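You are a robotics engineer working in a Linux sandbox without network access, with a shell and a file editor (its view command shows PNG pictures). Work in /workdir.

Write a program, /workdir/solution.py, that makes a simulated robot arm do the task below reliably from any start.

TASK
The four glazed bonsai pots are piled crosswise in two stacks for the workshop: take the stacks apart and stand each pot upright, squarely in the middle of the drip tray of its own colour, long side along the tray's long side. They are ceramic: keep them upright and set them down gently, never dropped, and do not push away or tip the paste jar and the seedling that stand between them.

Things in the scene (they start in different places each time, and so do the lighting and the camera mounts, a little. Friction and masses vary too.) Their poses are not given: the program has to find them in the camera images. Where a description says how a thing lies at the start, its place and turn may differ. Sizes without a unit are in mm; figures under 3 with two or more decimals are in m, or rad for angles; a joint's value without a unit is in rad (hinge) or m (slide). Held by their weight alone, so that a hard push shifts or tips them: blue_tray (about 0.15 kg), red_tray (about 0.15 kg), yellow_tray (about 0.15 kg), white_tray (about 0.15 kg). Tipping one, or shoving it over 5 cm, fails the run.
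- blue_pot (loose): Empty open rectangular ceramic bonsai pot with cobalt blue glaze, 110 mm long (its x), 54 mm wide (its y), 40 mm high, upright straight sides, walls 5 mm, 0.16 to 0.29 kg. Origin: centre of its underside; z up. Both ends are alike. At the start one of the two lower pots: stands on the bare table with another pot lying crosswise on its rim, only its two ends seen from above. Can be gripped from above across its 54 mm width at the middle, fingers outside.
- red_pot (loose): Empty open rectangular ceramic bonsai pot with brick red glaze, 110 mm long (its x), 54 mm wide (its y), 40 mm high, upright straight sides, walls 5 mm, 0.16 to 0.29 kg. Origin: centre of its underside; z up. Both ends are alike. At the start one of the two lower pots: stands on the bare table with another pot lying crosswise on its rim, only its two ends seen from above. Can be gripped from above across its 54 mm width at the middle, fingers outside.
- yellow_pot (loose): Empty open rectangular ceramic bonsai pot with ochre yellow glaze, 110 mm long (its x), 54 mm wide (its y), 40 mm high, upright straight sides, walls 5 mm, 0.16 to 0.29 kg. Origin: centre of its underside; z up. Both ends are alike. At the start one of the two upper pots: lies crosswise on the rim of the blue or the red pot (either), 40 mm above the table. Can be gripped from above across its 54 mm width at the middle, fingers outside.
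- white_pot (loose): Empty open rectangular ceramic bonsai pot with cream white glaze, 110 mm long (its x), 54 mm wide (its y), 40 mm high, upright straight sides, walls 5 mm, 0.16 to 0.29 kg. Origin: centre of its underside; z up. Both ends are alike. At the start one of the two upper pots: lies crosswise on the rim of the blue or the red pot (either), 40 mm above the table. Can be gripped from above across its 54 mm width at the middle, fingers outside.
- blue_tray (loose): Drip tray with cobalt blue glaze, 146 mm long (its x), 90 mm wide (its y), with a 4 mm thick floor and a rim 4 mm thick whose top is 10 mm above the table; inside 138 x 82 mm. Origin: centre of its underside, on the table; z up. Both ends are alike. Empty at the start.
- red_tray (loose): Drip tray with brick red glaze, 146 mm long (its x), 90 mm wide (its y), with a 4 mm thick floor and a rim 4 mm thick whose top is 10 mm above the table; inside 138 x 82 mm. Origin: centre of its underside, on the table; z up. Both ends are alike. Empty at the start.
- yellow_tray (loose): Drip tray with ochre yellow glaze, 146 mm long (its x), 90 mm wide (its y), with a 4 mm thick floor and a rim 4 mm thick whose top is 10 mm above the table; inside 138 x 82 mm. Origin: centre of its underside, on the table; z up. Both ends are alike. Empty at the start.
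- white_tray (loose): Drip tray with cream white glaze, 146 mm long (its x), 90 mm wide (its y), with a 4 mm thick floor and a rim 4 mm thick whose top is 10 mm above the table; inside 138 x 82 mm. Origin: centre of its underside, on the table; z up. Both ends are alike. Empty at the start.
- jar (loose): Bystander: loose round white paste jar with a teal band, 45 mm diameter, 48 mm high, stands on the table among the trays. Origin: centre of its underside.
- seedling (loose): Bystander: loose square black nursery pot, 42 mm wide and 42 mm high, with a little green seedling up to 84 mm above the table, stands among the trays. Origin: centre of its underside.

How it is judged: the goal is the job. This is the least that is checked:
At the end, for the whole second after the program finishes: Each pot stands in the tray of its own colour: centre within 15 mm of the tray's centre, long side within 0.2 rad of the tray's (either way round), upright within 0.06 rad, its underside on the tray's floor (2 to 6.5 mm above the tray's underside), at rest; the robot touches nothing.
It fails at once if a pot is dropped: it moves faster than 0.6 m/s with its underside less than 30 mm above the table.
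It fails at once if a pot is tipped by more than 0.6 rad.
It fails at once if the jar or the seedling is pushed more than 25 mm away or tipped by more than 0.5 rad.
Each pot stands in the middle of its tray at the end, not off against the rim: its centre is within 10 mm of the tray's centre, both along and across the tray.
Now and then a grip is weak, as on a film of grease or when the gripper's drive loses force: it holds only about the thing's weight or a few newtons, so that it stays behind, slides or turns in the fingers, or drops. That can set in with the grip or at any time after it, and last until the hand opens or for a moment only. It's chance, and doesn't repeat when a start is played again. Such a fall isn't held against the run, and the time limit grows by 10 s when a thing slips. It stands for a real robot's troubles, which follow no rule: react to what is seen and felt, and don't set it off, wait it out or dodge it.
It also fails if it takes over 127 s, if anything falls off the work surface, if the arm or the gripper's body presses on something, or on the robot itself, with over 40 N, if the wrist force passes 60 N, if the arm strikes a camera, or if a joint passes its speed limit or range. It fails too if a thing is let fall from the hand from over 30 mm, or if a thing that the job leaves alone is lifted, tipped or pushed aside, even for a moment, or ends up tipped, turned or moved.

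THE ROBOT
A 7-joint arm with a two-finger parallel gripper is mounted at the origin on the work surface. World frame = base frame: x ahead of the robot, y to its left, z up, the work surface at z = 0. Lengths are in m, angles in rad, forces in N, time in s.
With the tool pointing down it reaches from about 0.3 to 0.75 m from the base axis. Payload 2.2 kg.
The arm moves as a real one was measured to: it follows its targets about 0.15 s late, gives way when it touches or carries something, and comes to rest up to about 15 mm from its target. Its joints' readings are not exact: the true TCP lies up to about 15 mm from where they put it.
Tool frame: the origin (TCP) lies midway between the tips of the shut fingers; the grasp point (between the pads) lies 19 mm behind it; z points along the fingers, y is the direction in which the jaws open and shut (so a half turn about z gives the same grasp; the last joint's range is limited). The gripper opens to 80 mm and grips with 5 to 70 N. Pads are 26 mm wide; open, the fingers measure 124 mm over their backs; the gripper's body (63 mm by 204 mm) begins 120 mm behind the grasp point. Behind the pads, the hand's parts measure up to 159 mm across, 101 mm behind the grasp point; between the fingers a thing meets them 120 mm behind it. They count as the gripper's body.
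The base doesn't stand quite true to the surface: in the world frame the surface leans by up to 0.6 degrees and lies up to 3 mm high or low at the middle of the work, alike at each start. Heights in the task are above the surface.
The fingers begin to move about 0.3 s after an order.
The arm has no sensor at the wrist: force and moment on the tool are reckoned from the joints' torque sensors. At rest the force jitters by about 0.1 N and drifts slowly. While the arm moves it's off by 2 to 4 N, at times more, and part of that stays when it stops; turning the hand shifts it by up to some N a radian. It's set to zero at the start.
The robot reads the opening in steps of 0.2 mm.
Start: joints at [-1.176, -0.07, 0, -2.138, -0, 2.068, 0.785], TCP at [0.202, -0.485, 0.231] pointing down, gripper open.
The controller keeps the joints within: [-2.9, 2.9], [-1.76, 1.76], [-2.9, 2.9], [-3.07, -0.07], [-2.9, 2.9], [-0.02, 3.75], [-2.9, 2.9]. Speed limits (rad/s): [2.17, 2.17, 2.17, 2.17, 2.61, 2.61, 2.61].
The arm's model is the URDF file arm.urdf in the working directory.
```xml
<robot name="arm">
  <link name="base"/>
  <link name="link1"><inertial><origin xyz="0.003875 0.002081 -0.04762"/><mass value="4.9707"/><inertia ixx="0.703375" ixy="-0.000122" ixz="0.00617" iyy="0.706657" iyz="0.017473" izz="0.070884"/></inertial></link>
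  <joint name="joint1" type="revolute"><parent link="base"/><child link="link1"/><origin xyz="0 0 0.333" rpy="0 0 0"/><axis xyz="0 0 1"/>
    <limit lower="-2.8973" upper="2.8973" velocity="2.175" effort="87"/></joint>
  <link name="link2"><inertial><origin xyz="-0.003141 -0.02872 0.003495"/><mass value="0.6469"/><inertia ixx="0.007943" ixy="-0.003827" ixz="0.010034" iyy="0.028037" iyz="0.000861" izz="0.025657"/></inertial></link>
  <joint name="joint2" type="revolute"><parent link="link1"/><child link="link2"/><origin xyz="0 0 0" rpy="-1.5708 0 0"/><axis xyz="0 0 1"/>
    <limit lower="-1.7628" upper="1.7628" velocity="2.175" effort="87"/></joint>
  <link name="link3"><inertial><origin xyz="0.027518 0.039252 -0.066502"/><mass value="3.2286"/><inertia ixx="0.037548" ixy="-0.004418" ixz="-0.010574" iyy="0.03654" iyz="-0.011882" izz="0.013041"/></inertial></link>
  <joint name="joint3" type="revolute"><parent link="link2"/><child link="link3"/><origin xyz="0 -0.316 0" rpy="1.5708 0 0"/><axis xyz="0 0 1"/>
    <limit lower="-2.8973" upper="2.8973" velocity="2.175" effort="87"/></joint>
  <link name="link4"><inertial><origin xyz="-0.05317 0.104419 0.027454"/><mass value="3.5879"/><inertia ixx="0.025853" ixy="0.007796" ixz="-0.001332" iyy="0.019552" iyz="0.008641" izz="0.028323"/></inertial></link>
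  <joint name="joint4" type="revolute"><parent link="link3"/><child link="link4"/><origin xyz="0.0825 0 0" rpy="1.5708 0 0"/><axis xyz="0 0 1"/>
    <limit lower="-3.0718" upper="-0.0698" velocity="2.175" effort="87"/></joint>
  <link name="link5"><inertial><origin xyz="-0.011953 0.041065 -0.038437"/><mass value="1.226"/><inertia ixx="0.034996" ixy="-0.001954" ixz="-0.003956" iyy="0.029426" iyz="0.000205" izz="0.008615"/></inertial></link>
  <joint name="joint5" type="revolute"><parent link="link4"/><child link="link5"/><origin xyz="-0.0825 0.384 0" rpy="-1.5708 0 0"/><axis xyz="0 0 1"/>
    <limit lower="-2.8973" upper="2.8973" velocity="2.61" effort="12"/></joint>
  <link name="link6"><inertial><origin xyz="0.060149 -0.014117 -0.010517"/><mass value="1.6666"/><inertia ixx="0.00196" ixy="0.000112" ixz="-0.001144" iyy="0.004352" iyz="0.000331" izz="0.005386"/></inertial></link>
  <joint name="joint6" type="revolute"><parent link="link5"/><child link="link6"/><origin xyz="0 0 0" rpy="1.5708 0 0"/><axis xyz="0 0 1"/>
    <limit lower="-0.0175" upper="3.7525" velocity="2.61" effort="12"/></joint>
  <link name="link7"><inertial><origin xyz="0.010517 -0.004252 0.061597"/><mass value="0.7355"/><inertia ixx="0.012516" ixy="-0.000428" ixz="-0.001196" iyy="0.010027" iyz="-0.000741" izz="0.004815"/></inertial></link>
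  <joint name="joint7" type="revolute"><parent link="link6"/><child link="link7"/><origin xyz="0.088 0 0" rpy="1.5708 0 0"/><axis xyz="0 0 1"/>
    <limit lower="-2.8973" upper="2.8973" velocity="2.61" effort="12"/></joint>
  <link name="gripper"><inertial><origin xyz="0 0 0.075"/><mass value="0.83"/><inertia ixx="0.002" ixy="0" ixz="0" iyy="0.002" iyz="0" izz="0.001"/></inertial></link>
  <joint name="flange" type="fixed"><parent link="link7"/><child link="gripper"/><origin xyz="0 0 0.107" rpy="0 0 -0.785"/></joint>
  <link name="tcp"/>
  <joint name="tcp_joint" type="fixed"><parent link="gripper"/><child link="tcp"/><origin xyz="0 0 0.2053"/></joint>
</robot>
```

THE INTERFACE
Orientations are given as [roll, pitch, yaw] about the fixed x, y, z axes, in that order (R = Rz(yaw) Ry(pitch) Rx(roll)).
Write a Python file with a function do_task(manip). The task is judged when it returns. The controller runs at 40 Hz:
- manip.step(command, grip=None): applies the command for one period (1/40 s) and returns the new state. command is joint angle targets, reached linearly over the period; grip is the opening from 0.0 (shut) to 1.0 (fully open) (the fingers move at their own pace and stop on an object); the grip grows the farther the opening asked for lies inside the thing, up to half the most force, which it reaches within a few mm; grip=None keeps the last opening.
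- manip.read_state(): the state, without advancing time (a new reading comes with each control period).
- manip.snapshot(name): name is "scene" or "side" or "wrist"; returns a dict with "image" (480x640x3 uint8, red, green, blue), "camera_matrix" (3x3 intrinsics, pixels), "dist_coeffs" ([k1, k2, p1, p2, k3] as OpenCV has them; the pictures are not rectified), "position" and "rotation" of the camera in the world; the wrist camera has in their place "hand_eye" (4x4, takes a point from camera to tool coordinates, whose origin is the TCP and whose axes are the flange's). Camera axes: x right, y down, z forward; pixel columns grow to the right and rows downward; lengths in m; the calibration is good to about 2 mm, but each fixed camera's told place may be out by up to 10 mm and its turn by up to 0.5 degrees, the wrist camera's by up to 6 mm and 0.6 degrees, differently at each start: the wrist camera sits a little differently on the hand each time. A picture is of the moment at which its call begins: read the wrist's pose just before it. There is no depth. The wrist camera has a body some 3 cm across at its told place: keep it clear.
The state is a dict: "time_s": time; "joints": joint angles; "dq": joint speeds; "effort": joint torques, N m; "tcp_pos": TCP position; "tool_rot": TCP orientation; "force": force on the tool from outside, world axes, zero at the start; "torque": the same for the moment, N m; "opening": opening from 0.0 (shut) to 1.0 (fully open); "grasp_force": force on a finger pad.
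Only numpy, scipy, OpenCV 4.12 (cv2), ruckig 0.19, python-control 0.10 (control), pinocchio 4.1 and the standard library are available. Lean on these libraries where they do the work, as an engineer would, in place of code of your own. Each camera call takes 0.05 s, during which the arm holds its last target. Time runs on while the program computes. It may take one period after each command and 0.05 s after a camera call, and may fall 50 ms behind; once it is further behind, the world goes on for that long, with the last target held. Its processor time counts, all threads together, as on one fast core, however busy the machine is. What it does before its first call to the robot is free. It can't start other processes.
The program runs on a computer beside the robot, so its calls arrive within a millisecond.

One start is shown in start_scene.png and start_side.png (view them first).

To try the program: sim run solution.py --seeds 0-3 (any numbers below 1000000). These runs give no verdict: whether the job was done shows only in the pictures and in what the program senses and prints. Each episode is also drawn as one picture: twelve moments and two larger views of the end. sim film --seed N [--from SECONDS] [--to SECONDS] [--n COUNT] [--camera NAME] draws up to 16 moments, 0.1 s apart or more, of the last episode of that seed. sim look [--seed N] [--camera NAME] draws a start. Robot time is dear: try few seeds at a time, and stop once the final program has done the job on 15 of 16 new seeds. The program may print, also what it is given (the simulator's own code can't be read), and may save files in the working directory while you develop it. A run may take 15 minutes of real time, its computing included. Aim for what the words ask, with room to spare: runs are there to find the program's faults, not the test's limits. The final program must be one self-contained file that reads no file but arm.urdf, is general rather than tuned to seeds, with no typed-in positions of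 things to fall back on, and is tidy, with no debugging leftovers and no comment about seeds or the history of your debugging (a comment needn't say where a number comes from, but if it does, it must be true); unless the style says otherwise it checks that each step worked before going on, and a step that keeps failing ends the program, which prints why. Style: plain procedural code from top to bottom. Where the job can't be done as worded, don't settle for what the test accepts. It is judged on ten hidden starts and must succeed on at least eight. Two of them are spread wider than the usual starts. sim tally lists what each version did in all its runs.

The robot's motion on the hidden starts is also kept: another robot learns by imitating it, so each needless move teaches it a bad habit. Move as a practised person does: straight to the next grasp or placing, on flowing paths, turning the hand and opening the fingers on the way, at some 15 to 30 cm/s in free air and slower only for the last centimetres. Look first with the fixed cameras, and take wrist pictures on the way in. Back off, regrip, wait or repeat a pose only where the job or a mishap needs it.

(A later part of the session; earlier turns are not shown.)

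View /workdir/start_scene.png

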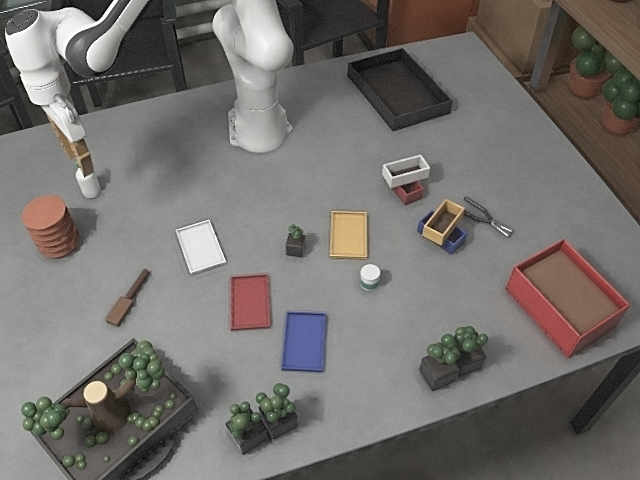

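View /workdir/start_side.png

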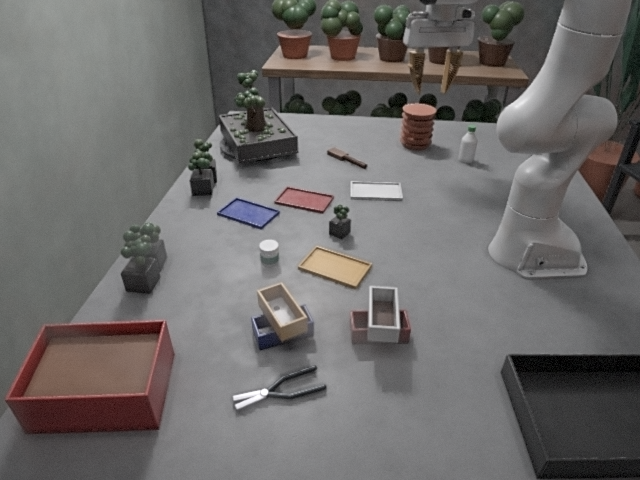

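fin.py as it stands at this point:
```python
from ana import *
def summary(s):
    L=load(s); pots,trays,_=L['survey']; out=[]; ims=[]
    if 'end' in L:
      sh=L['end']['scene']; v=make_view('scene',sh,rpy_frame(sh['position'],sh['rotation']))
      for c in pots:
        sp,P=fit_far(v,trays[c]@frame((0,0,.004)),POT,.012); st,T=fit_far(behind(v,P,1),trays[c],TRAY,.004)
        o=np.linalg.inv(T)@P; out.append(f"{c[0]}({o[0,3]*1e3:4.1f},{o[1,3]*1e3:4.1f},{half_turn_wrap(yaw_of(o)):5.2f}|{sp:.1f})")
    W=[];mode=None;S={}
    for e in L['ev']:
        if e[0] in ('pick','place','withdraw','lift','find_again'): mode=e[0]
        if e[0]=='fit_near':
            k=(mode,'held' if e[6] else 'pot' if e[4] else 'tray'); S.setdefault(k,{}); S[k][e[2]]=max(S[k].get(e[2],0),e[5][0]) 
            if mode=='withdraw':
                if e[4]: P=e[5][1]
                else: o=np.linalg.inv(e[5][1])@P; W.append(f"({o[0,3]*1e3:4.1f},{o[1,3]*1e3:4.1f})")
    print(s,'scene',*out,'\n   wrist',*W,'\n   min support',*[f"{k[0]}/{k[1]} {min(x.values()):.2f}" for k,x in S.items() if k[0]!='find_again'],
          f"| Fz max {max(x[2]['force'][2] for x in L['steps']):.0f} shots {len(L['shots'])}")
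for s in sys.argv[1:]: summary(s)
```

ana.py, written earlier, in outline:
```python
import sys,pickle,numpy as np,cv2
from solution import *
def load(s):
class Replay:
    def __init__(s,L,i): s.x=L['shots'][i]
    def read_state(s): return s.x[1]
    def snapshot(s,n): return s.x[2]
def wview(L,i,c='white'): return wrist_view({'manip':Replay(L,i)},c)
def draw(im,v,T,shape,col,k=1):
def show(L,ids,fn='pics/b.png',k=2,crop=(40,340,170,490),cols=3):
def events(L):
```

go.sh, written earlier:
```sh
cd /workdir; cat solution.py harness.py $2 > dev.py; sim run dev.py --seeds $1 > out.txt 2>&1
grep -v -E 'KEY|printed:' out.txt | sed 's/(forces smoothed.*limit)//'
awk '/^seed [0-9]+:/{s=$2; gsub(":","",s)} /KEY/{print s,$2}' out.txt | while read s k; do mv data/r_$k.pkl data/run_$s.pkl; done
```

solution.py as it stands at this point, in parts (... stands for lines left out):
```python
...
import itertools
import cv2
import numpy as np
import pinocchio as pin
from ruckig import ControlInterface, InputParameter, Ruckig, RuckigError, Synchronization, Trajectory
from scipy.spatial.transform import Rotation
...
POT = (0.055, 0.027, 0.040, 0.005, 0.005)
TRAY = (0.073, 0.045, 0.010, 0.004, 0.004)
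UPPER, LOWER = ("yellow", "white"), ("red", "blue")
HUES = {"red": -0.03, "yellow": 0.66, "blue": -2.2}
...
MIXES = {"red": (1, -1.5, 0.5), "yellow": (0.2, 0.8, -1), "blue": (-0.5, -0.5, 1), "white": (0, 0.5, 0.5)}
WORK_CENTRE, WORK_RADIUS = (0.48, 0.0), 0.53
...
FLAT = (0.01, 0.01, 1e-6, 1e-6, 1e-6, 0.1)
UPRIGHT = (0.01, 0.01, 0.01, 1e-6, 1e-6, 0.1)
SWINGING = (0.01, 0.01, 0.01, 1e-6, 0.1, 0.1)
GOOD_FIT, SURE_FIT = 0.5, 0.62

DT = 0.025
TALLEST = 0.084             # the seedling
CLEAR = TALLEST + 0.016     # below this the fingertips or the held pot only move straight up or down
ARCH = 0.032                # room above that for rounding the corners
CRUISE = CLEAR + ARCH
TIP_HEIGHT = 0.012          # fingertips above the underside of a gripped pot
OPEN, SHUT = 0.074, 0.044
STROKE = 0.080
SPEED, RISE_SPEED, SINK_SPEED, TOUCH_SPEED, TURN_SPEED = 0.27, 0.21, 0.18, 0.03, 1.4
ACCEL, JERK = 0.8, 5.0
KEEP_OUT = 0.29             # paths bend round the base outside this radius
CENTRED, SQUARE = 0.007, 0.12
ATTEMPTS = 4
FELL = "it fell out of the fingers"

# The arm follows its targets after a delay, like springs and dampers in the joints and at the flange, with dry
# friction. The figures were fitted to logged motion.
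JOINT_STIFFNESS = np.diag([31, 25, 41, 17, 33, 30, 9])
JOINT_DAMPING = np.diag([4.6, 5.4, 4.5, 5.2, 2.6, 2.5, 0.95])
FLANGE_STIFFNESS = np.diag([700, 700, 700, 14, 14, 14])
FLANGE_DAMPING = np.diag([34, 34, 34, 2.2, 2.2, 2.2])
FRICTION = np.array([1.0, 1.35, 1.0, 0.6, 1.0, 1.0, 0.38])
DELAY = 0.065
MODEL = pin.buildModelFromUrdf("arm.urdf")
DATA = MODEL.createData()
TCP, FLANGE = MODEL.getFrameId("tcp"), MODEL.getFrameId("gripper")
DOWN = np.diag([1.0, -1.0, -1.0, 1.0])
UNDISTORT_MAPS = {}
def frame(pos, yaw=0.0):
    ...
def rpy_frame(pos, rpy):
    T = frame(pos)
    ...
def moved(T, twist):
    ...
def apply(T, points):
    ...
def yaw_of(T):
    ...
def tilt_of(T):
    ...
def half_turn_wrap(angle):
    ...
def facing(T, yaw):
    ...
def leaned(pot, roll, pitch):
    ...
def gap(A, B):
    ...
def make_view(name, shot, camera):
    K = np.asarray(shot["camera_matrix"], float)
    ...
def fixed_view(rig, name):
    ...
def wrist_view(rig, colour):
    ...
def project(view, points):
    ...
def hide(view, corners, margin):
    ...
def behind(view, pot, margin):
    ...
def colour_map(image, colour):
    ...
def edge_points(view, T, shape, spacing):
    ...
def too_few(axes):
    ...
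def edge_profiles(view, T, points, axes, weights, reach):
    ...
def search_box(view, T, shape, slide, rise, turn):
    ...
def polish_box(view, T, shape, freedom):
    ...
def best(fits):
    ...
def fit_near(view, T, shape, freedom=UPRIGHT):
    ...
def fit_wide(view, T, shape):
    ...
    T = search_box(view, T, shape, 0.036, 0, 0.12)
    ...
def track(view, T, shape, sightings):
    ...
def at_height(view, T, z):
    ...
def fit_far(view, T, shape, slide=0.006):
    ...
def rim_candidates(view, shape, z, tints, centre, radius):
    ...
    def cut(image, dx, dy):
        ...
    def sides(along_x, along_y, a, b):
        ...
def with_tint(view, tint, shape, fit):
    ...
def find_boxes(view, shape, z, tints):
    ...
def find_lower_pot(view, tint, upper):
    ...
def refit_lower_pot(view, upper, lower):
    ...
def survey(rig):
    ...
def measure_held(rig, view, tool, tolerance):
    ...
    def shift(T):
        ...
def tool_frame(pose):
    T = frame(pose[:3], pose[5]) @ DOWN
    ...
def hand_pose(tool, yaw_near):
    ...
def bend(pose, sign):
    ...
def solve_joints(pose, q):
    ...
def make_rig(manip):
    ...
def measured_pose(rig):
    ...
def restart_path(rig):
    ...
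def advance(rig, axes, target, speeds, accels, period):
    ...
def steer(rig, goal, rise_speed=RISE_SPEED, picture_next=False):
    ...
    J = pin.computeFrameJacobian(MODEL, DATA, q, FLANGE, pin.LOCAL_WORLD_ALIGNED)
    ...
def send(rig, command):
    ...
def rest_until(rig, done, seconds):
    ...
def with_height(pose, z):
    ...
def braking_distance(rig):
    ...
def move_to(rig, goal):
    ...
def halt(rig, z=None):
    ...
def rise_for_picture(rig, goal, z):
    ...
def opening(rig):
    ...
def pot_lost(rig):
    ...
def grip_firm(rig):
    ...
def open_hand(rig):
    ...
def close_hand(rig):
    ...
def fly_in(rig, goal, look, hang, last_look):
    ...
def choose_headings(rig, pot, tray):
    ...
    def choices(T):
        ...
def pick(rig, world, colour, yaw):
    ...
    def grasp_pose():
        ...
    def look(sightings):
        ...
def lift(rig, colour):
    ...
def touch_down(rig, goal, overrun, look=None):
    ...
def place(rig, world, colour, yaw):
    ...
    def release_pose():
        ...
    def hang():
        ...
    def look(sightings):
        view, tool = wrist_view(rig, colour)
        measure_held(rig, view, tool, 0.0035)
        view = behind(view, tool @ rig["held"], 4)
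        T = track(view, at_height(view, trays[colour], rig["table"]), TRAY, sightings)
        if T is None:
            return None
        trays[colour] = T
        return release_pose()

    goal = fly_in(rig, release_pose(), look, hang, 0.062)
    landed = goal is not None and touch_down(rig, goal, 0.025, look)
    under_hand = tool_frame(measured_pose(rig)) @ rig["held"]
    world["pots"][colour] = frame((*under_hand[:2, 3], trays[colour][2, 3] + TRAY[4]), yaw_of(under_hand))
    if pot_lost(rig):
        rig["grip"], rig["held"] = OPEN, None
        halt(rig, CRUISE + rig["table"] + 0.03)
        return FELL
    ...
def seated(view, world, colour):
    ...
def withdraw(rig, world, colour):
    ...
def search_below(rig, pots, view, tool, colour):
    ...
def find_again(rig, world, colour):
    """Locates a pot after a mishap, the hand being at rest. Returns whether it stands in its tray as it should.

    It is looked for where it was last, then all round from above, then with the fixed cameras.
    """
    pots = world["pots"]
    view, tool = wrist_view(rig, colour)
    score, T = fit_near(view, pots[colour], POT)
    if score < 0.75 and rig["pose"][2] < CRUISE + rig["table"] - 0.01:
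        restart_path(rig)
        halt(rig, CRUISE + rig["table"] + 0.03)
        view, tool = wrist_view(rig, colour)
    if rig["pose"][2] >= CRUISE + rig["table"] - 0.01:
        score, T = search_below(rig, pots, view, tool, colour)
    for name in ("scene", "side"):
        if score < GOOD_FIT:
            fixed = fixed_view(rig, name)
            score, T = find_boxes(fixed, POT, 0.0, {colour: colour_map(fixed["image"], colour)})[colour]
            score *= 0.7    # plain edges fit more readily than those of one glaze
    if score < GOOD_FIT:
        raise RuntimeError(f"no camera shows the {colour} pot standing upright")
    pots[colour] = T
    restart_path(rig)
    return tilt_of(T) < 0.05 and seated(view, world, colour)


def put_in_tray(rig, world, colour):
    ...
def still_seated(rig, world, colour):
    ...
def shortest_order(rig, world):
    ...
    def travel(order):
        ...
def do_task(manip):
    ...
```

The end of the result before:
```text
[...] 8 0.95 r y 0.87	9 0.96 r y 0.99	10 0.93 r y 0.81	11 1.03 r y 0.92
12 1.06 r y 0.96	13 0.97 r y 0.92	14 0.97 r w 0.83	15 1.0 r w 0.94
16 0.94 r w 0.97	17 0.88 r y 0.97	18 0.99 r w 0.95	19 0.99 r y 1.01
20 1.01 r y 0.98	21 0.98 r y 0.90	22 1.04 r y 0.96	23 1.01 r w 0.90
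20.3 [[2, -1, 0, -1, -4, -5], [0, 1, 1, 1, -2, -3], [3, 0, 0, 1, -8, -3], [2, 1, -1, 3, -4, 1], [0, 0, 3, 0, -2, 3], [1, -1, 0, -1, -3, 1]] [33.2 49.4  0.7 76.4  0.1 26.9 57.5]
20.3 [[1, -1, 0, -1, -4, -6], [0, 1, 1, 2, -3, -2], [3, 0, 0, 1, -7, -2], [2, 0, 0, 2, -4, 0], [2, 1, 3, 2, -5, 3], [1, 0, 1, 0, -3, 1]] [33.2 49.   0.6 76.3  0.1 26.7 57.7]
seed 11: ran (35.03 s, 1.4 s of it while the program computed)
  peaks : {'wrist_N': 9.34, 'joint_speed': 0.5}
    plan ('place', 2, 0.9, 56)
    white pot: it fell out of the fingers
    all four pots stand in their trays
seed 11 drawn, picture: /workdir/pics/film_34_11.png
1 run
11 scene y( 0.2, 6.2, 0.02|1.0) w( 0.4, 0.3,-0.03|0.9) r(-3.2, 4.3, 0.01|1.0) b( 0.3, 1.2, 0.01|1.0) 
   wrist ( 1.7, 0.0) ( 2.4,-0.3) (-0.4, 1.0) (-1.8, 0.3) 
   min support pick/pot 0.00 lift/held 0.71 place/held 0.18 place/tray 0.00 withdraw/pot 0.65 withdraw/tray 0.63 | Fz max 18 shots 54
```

```bash
cd /workdir; python ana.py 11 | grep -v wide | awk '!/^ /{print;next} {k=$2 $3; if(!(k in c)){o[++n]=k}; c[k]++; if(c[k]<=1) print}' | cut -c1-100 | head -90; sim film --seed 11 --from 11.5 --to 19 --n 12 --camera side
```

View /workdir/pics/film_34_11.png

```text
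make_rig 0 []
survey 0 []
pick 0 ['yellow']
   2.10 #1 pot  0.78 [ 501.  -196.4   36. ] -1.535 tcp [ 376.8 -321.1  172.8]
   2.40 #2 pot  0.66 [ 503.9 -198.1   43.2] -1.546 tcp [ 434.4 -264.3  153.8]
   2.70 #3 pot  0.85 [ 508.3 -196.8   35.5] -1.548 tcp [ 490.6 -210.7  135.2]
lift 3.67 ['yellow']
   4.05 #4 held 0.82 [-2.6  2.5 10. ] [-0.   0.1]
place 4.05 ['yellow']
   4.90 #5 held 0.93 [-3.1  2.5 10.4] [-0.   0.3]
   4.90 #5 tray 0.58 [507.1 -21.3  -1.7] 0.044 tcp [ 509.3 -114.4  136.6]
   5.20 #6 held 0.86 [-2.8  2.3 10. ] [-0.   0.2]
   5.20 #6 tray 0.67 [509.3 -24.   -1.1] 0.053 tcp [509.6 -71.1 137.9]
   5.50 #7 held 0.76 [-2.2  2.2  9.3] [-0.  -0.1]
   5.50 #7 tray 0.74 [512.2 -25.7   0.4] 0.048 tcp [510.6 -35.3 136.8]
   5.80 #8 held 0.75 [-2.4  2.3  9.6] [-0. -0.]
   5.80 #8 tray 0.91 [512.9 -25.2  -3. ] 0.040 tcp [513.7 -22.5  95.6]
touch_down 5.88 []
   6.12 #9 held 0.75 [-2.5  2.3  9.8] [-0.   0.1]
   6.12 #9 tray 0.87 [512.1 -22.2  -3. ] 0.041 tcp [516.4 -24.8  36.5]
open_hand 6.8 []
withdraw 7.28 ['yellow']
   7.72 #10 pot  0.65 [513.9 -22.4   1. ] 0.037 tcp [520.2 -19.   46.5]
   7.72 #10 tray 0.81 [512.2 -22.4  -3. ] 0.042 tcp [520.2 -19.   46.5]
pick 7.72 ['white']
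   8.93 #11 pot  0.40 [326.3 339.7  42.4] 1.541 tcp [396.  195.5 128. ]
   9.22 #12 pot  0.49 [323.9 342.5  33.2] 1.568 tcp [354.9 265.7 128.5]
   9.53 #13 pot  0.73 [331.2 345.4  39. ] 1.553 tcp [319.1 328.9 125.8]
   9.82 #14 pot  0.80 [331.8 345.4  37.6] 1.546 tcp [322.9 338.   93.6]
lift 10.93 ['white']
   11.30 #15 held 0.73 [-0.1  2.1 11.2] [-0.   0.8]
place 11.3 ['white']
   12.65 #16 held 0.34 [-8.5  2.9 31.3] [-0.1 10.1]
   12.65 #16 tray 0.56 [711.   66.7   7.6] 0.251 tcp [562.6 170.5 142.7]
   12.95 #17 held 0.18 [-13.3  -5.3  27.3] [-0.3 10.3]
   12.95 #17 tray 0.52 [709.4  66.1   9.1] 0.251 tcp [628.9 125.9 152.6]
find_again 13.62 ['white']
   13.62 #18 pot  0.03 [677.2 101.3  15.6] 0.328 tcp [733.2  56.1 157.4]
pick 13.62 ['white']
   14.39 #21 pot  0.00 [614.9 130.4  -0. ] 0.354 tcp [732.6  57.4 156.6]
   14.69 #22 pot  0.59 [595.  131.3  -2.4] 0.232 tcp [687.2  87.7 135.4]
   14.99 #23 pot  0.62 [602.3 132.    6.1] 0.235 tcp [618.4 119.1 129.2]
   15.29 #24 pot  0.71 [607.  134.9   6.8] 0.235 tcp [593.3 127.9 106.9]
lift 16.22 ['white']
   16.59 #25 held 0.50 [-7.1  3.3 11.4] [-0.  -0.4]
place 16.59 ['white']
   16.89 #26 held 0.67 [-8.7  2.7 16. ] [-0.4 10. ]
   16.89 #26 tray 0.79 [705.1  70.5   6.3] 0.250 tcp [610.3 135.4 103. ]
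   17.19 #27 held 0.65 [-9.   2.7 16.4] [-0.4 10.3]
   17.19 #27 tray 0.50 [707.7  66.9  10. ] 0.254 tcp [647.7 109.4 154.2]
   17.49 #28 held 0.69 [-8.9  2.7 16.3] [-0.4 10.2]
   17.49 #28 tray 0.72 [703.9  64.8   0.9] 0.259 tcp [705.5  76.5 139.1]
   17.79 #29 held 0.67 [-8.6  2.7 16.1] [-0.4  9.9]
   17.79 #29 tray 0.86 [702.   67.3  -0.9] 0.260 tcp [707.8  73.3  86.3]
touch_down 17.79 []
   18.02 #30 held 0.67 [-8.6  2.7 16. ] [-0.4  9.9]
   18.02 #30 tray 0.87 [701.3  69.6  -1.5] 0.261 tcp [706.4  67.6  47.9]
open_hand 18.54 []
withdraw 19.02 ['white']
   19.47 #31 pot  0.67 [704.3  69.1   2.5] 0.233 tcp [711.   74.2  57.5]
   19.47 #31 tray 0.63 [701.9  68.8  -1.5] 0.258 tcp [711.   74.2  57.5]
pick 19.47 ['blue']
   20.84 #32 pot  0.00 [337.3 349.7  -3.6] 0.024 tcp [472.4 250.  128.9]
   21.14 #33 pot  0.74 [322.  350.4 -13. ] 0.032 tcp [407.9 297.5 129.5]
   21.44 #34 pot  0.86 [326.2 351.4  -6.7] 0.031 tcp [342.4 337.9 128.3]
   21.74 #35 pot  0.92 [328.1 352.9  -6.2] 0.030 tcp [321.9 349.3  93.2]
lift 22.67 ['blue']
   23.04 #36 held 0.95 [-4.1  2.4  8.3] [-0.  -0.1]
place 23.04 ['blue']
   23.74 #37 held 0.98 [-4.4  2.4  8.6] [-0.  0.]
   23.74 #37 tray 0.59 [521.  165.   -3.3] -0.457 tcp [393.3 285.4 135.6]
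   24.04 #38 held 0.85 [-4.2  2.5  8.3] [-0.  -0.1]
   24.04 #38 tray 0.00 [520.9 164.5  -6.2] -0.457 tcp [452.6 232.9 134.7]
   24.34 #39 held 0.87 [-4.1  2.5  8.1] [-0.  -0.2]
   24.34 #39 tray 0.66 [521.3 160.   -2. ] -0.444 tcp [511.2 181.  133.1]
   24.64 #40 held 0.86 [-3.9  2.5  7.8] [ 0.  -0.3]
   24.64 #40 tray 0.76 [515.2 163.8  -3.6] -0.435 tcp [524.2 161.4  90.5]
touch_down 24.72 []
   24.97 #41 held 0.87 [-3.8  2.5  7.5] [-0.  -0.4]
   24.97 #41 tray 0.89 [514.7 166.1  -2.6] -0.437 tcp [519.9 163.7  33.4]
open_hand 25.54 []
withdraw 26.02 ['blue']
   26.47 #42 pot  0.75 [515.1 165.    1.4] -0.444 tcp [523.6 167.6  45.7]
   26.47 #42 tray 0.90 [515.2 166.   -2.6] -0.436 tcp [523.6 167.6  45.7]
pick 26.47 ['red']
   27.57 #43 pot  0.67 [ 509.4 -214.8   -1.7] 0.007 tcp [511.7 -45.7 126.6]
   27.87 #44 pot  0.74 [ 506.1 -213.4   -2.8] -0.001 tcp [ 511.  -127.1  127.7]
   28.17 #45 pot  0.90 [ 502.4 -214.3   -4.7] 0.008 tcp [ 510.7 -200.5  123.8]
   28.47 #46 pot  0.93 [ 502.2 -211.5   -6. ] 0.005 tcp [ 501.9 -213.1   82.4]
lift 29.37 ['red']
picture: /workdir/pics/part_0_11.png
```

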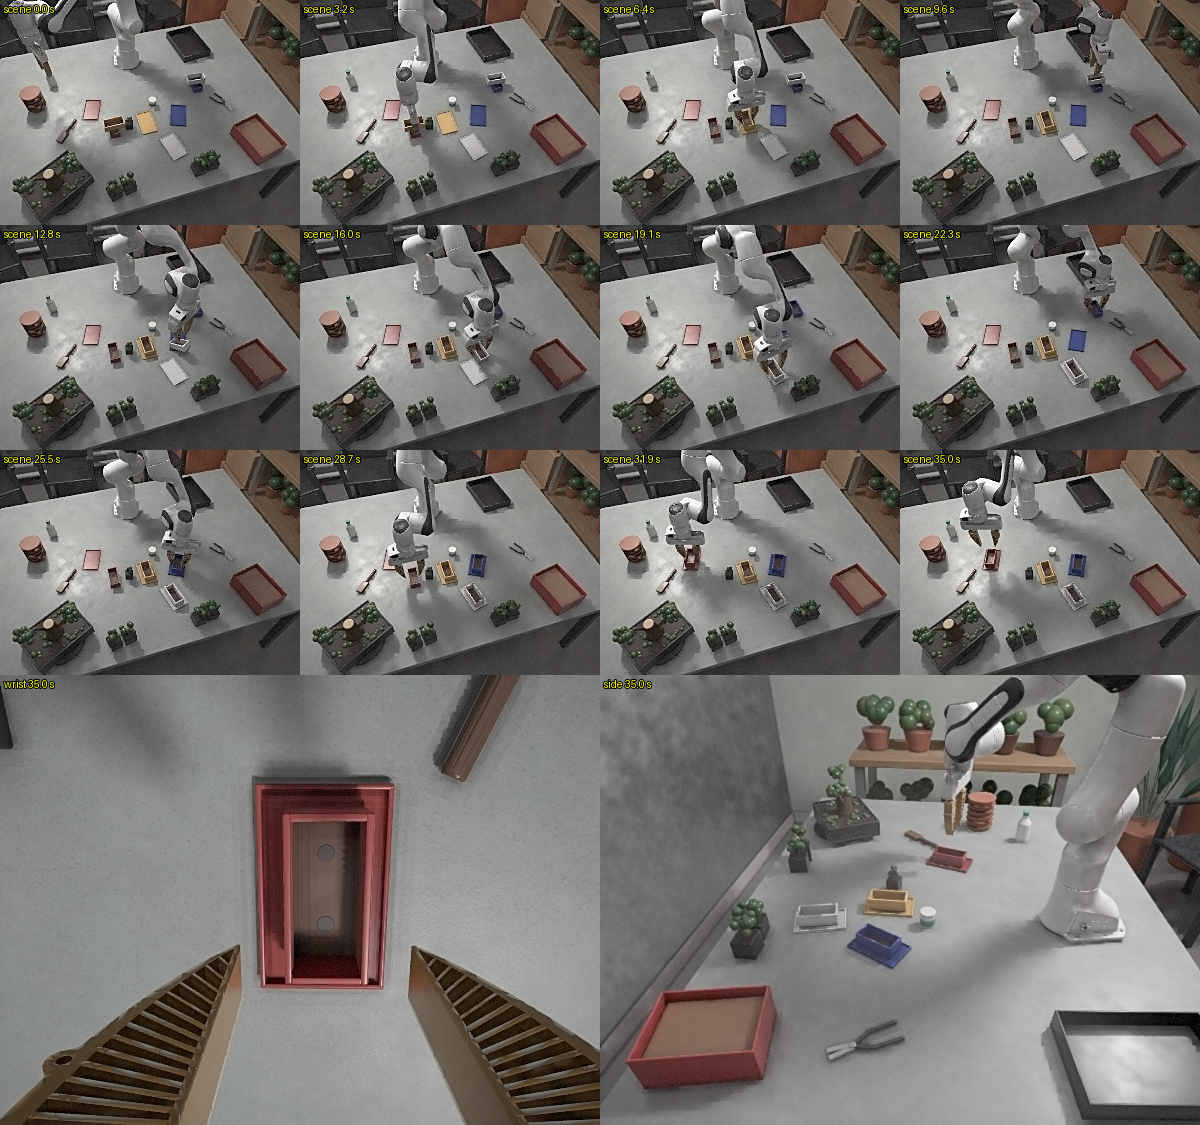

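```bash
cd /workdir; python - <<'E'
s=open('solution.py').read()
def R(a,b,n=1):
    global s
    assert s.count(a)==n,(s.count(a),a)
    s=s.replace(a,b)
def between(a,b,new):
    global s
    i=s.index(a); j=s.index(b,i); s=s[:i]+new+s[j:]
R('''        halt(rig, CRUISE + rig["table"] + 0.03)
        return FELL''','''        move_to(rig, np.array([*under_hand[:2, 3], LOOKOUT + rig["table"], 0, 0, rig["pose"][5]]))
        return FELL''')
R('TIP_HEIGHT = 0.012 ','LOOKOUT = 0.18              # height from which a stray pot is searched for\nTIP_HEIGHT = 0.012 ')
R('ATTEMPTS = 4','ATTEMPTS = 5')
between('    view, tool = wrist_view(rig, colour)\n    score, T = fit_near(view, pots','    if score < GOOD_FIT:\n        raise','''    view, tool = wrist_view(rig, colour)
    score, T = fit_near(view, pots[colour], POT)
    if score < 0.7:
        if rig["pose"][2] < LOOKOUT + rig["table"] - 0.01:
            halt(rig, LOOKOUT + rig["table"])
            view, tool = wrist_view(rig, colour)
        score, T = search_below(rig, pots, view, tool, colour)
    if score < GOOD_FIT:
        views = [fixed_view(rig, name) for name in ("scene", "side")]
        score, T = best(find_boxes(v, POT, 0.0, {colour: colour_map(v["image"], colour)})[colour] for v in views)
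        score *= 0.7    # plain edges fit more readily than those of one glaze
''')
open('solution.py','w').write(s)
E
cat > inj.py <<'E'

# inject weak grips: (kind, nth pick, delay, width)
_step=_M.step; _rs=_M.read_state; _I={'on':False,'done':set(),'t':0}
def _s(s,c,g=None):
    now=s.m.read_state(); picks=[e for e in _L['ev'] if e[0]=='pick']; order=list(dict.fromkeys(e[2][0] for e in picks)); fake=False
    for kind,nth,delay,width in PLANS:
        if len(order)!=nth or nth in _I['done']: continue
        ev=[e for e in _L['ev'] if e[0]==('touch_down' if kind=='late' else 'place') and e[1]>picks[-1][1]]
        start=g<0.7 if kind in('weak','grease') else bool(ev) and now['time_s']>ev[0][1]+delay
        if start and not _I['on']: _I['on']=True; _I['t']=now['time_s']; print('inject',kind,round(now['time_s'],1))
        if _I['on']:
            age=now['time_s']-_I['t']
            if g>0.8 or (kind=='grease' and age>delay) or (kind in('late','carry') and age>0.1): _I['on']=False; _I['done'].add(nth)
            else: g=width/80
            fake=kind=='grease'
    st=_step(s,c,g)
    if fake and st['opening']*80<width+.5: st=dict(st,grasp_force=35.)
    return st
_M.step=_s
E
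(cat inj.py; echo "PLANS=[('weak',1,0,53.8),('grease',2,1.0,54.3),('grease',3,0.75,54.3),('late',4,0,56)]") > extra.py; bash go.sh 6-7 extra.py; python fin.py 6 7;  python -c "
from ana import *; plot(load(6),0,60)"
```

View /workdir/pics/a.png

```text
seed 6: ran (33.07 s, 1.05 s of it while the program computed)
  peaks : {'wrist_N': 7.28, 'joint_speed': 0.69}
    inject weak 3.9
    inject grease 11.7
    inject grease 18.9
    inject late 29.6
    all four pots stand in their trays
seed 7: ran (33.0 s, 0.82 s of it while the program computed)
  peaks : {'wrist_N': 6.78, 'joint_speed': 0.75}
    inject weak 2.8
    inject grease 11.4
    inject grease 18.2
    inject late 29.6
    all four pots stand in their trays
seed 6 drawn, picture: /workdir/pics/film_36_6.png
seed 7 drawn, picture: /workdir/pics/film_36_7.png
2 run
6 scene y(-2.7, 2.5,-0.02|1.0) w(-0.2, 1.5,-0.01|1.0) r( 4.7, 3.8,-0.00|0.9) b( 3.8, 0.6,-0.00|1.0) 
   wrist ( 2.0,-0.4) ( 2.5,-0.5) (-0.1,-2.0) ( 3.3, 1.9) 
   min support pick/pot 0.94 lift/held 0.81 place/held 0.59 place/tray 0.72 withdraw/pot 0.62 withdraw/tray 0.83 | Fz max 17 shots 44
7 scene y( 0.5,-2.8, 0.00|1.0) w(-1.0,-0.5,-0.02|1.0) r(-0.2, 0.2,-0.03|0.8) b(-3.7,-0.3,-0.02|0.9) 
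   wrist ( 0.9,-0.5) (-2.5, 0.1) ( 1.0,-0.3) (-3.6, 0.6) 
   min support pick/pot 0.00 lift/held 0.65 place/held 0.53 place/tray 0.80 withdraw/pot 0.63 withdraw/tray 0.92 | Fz max 10 shots 44
```

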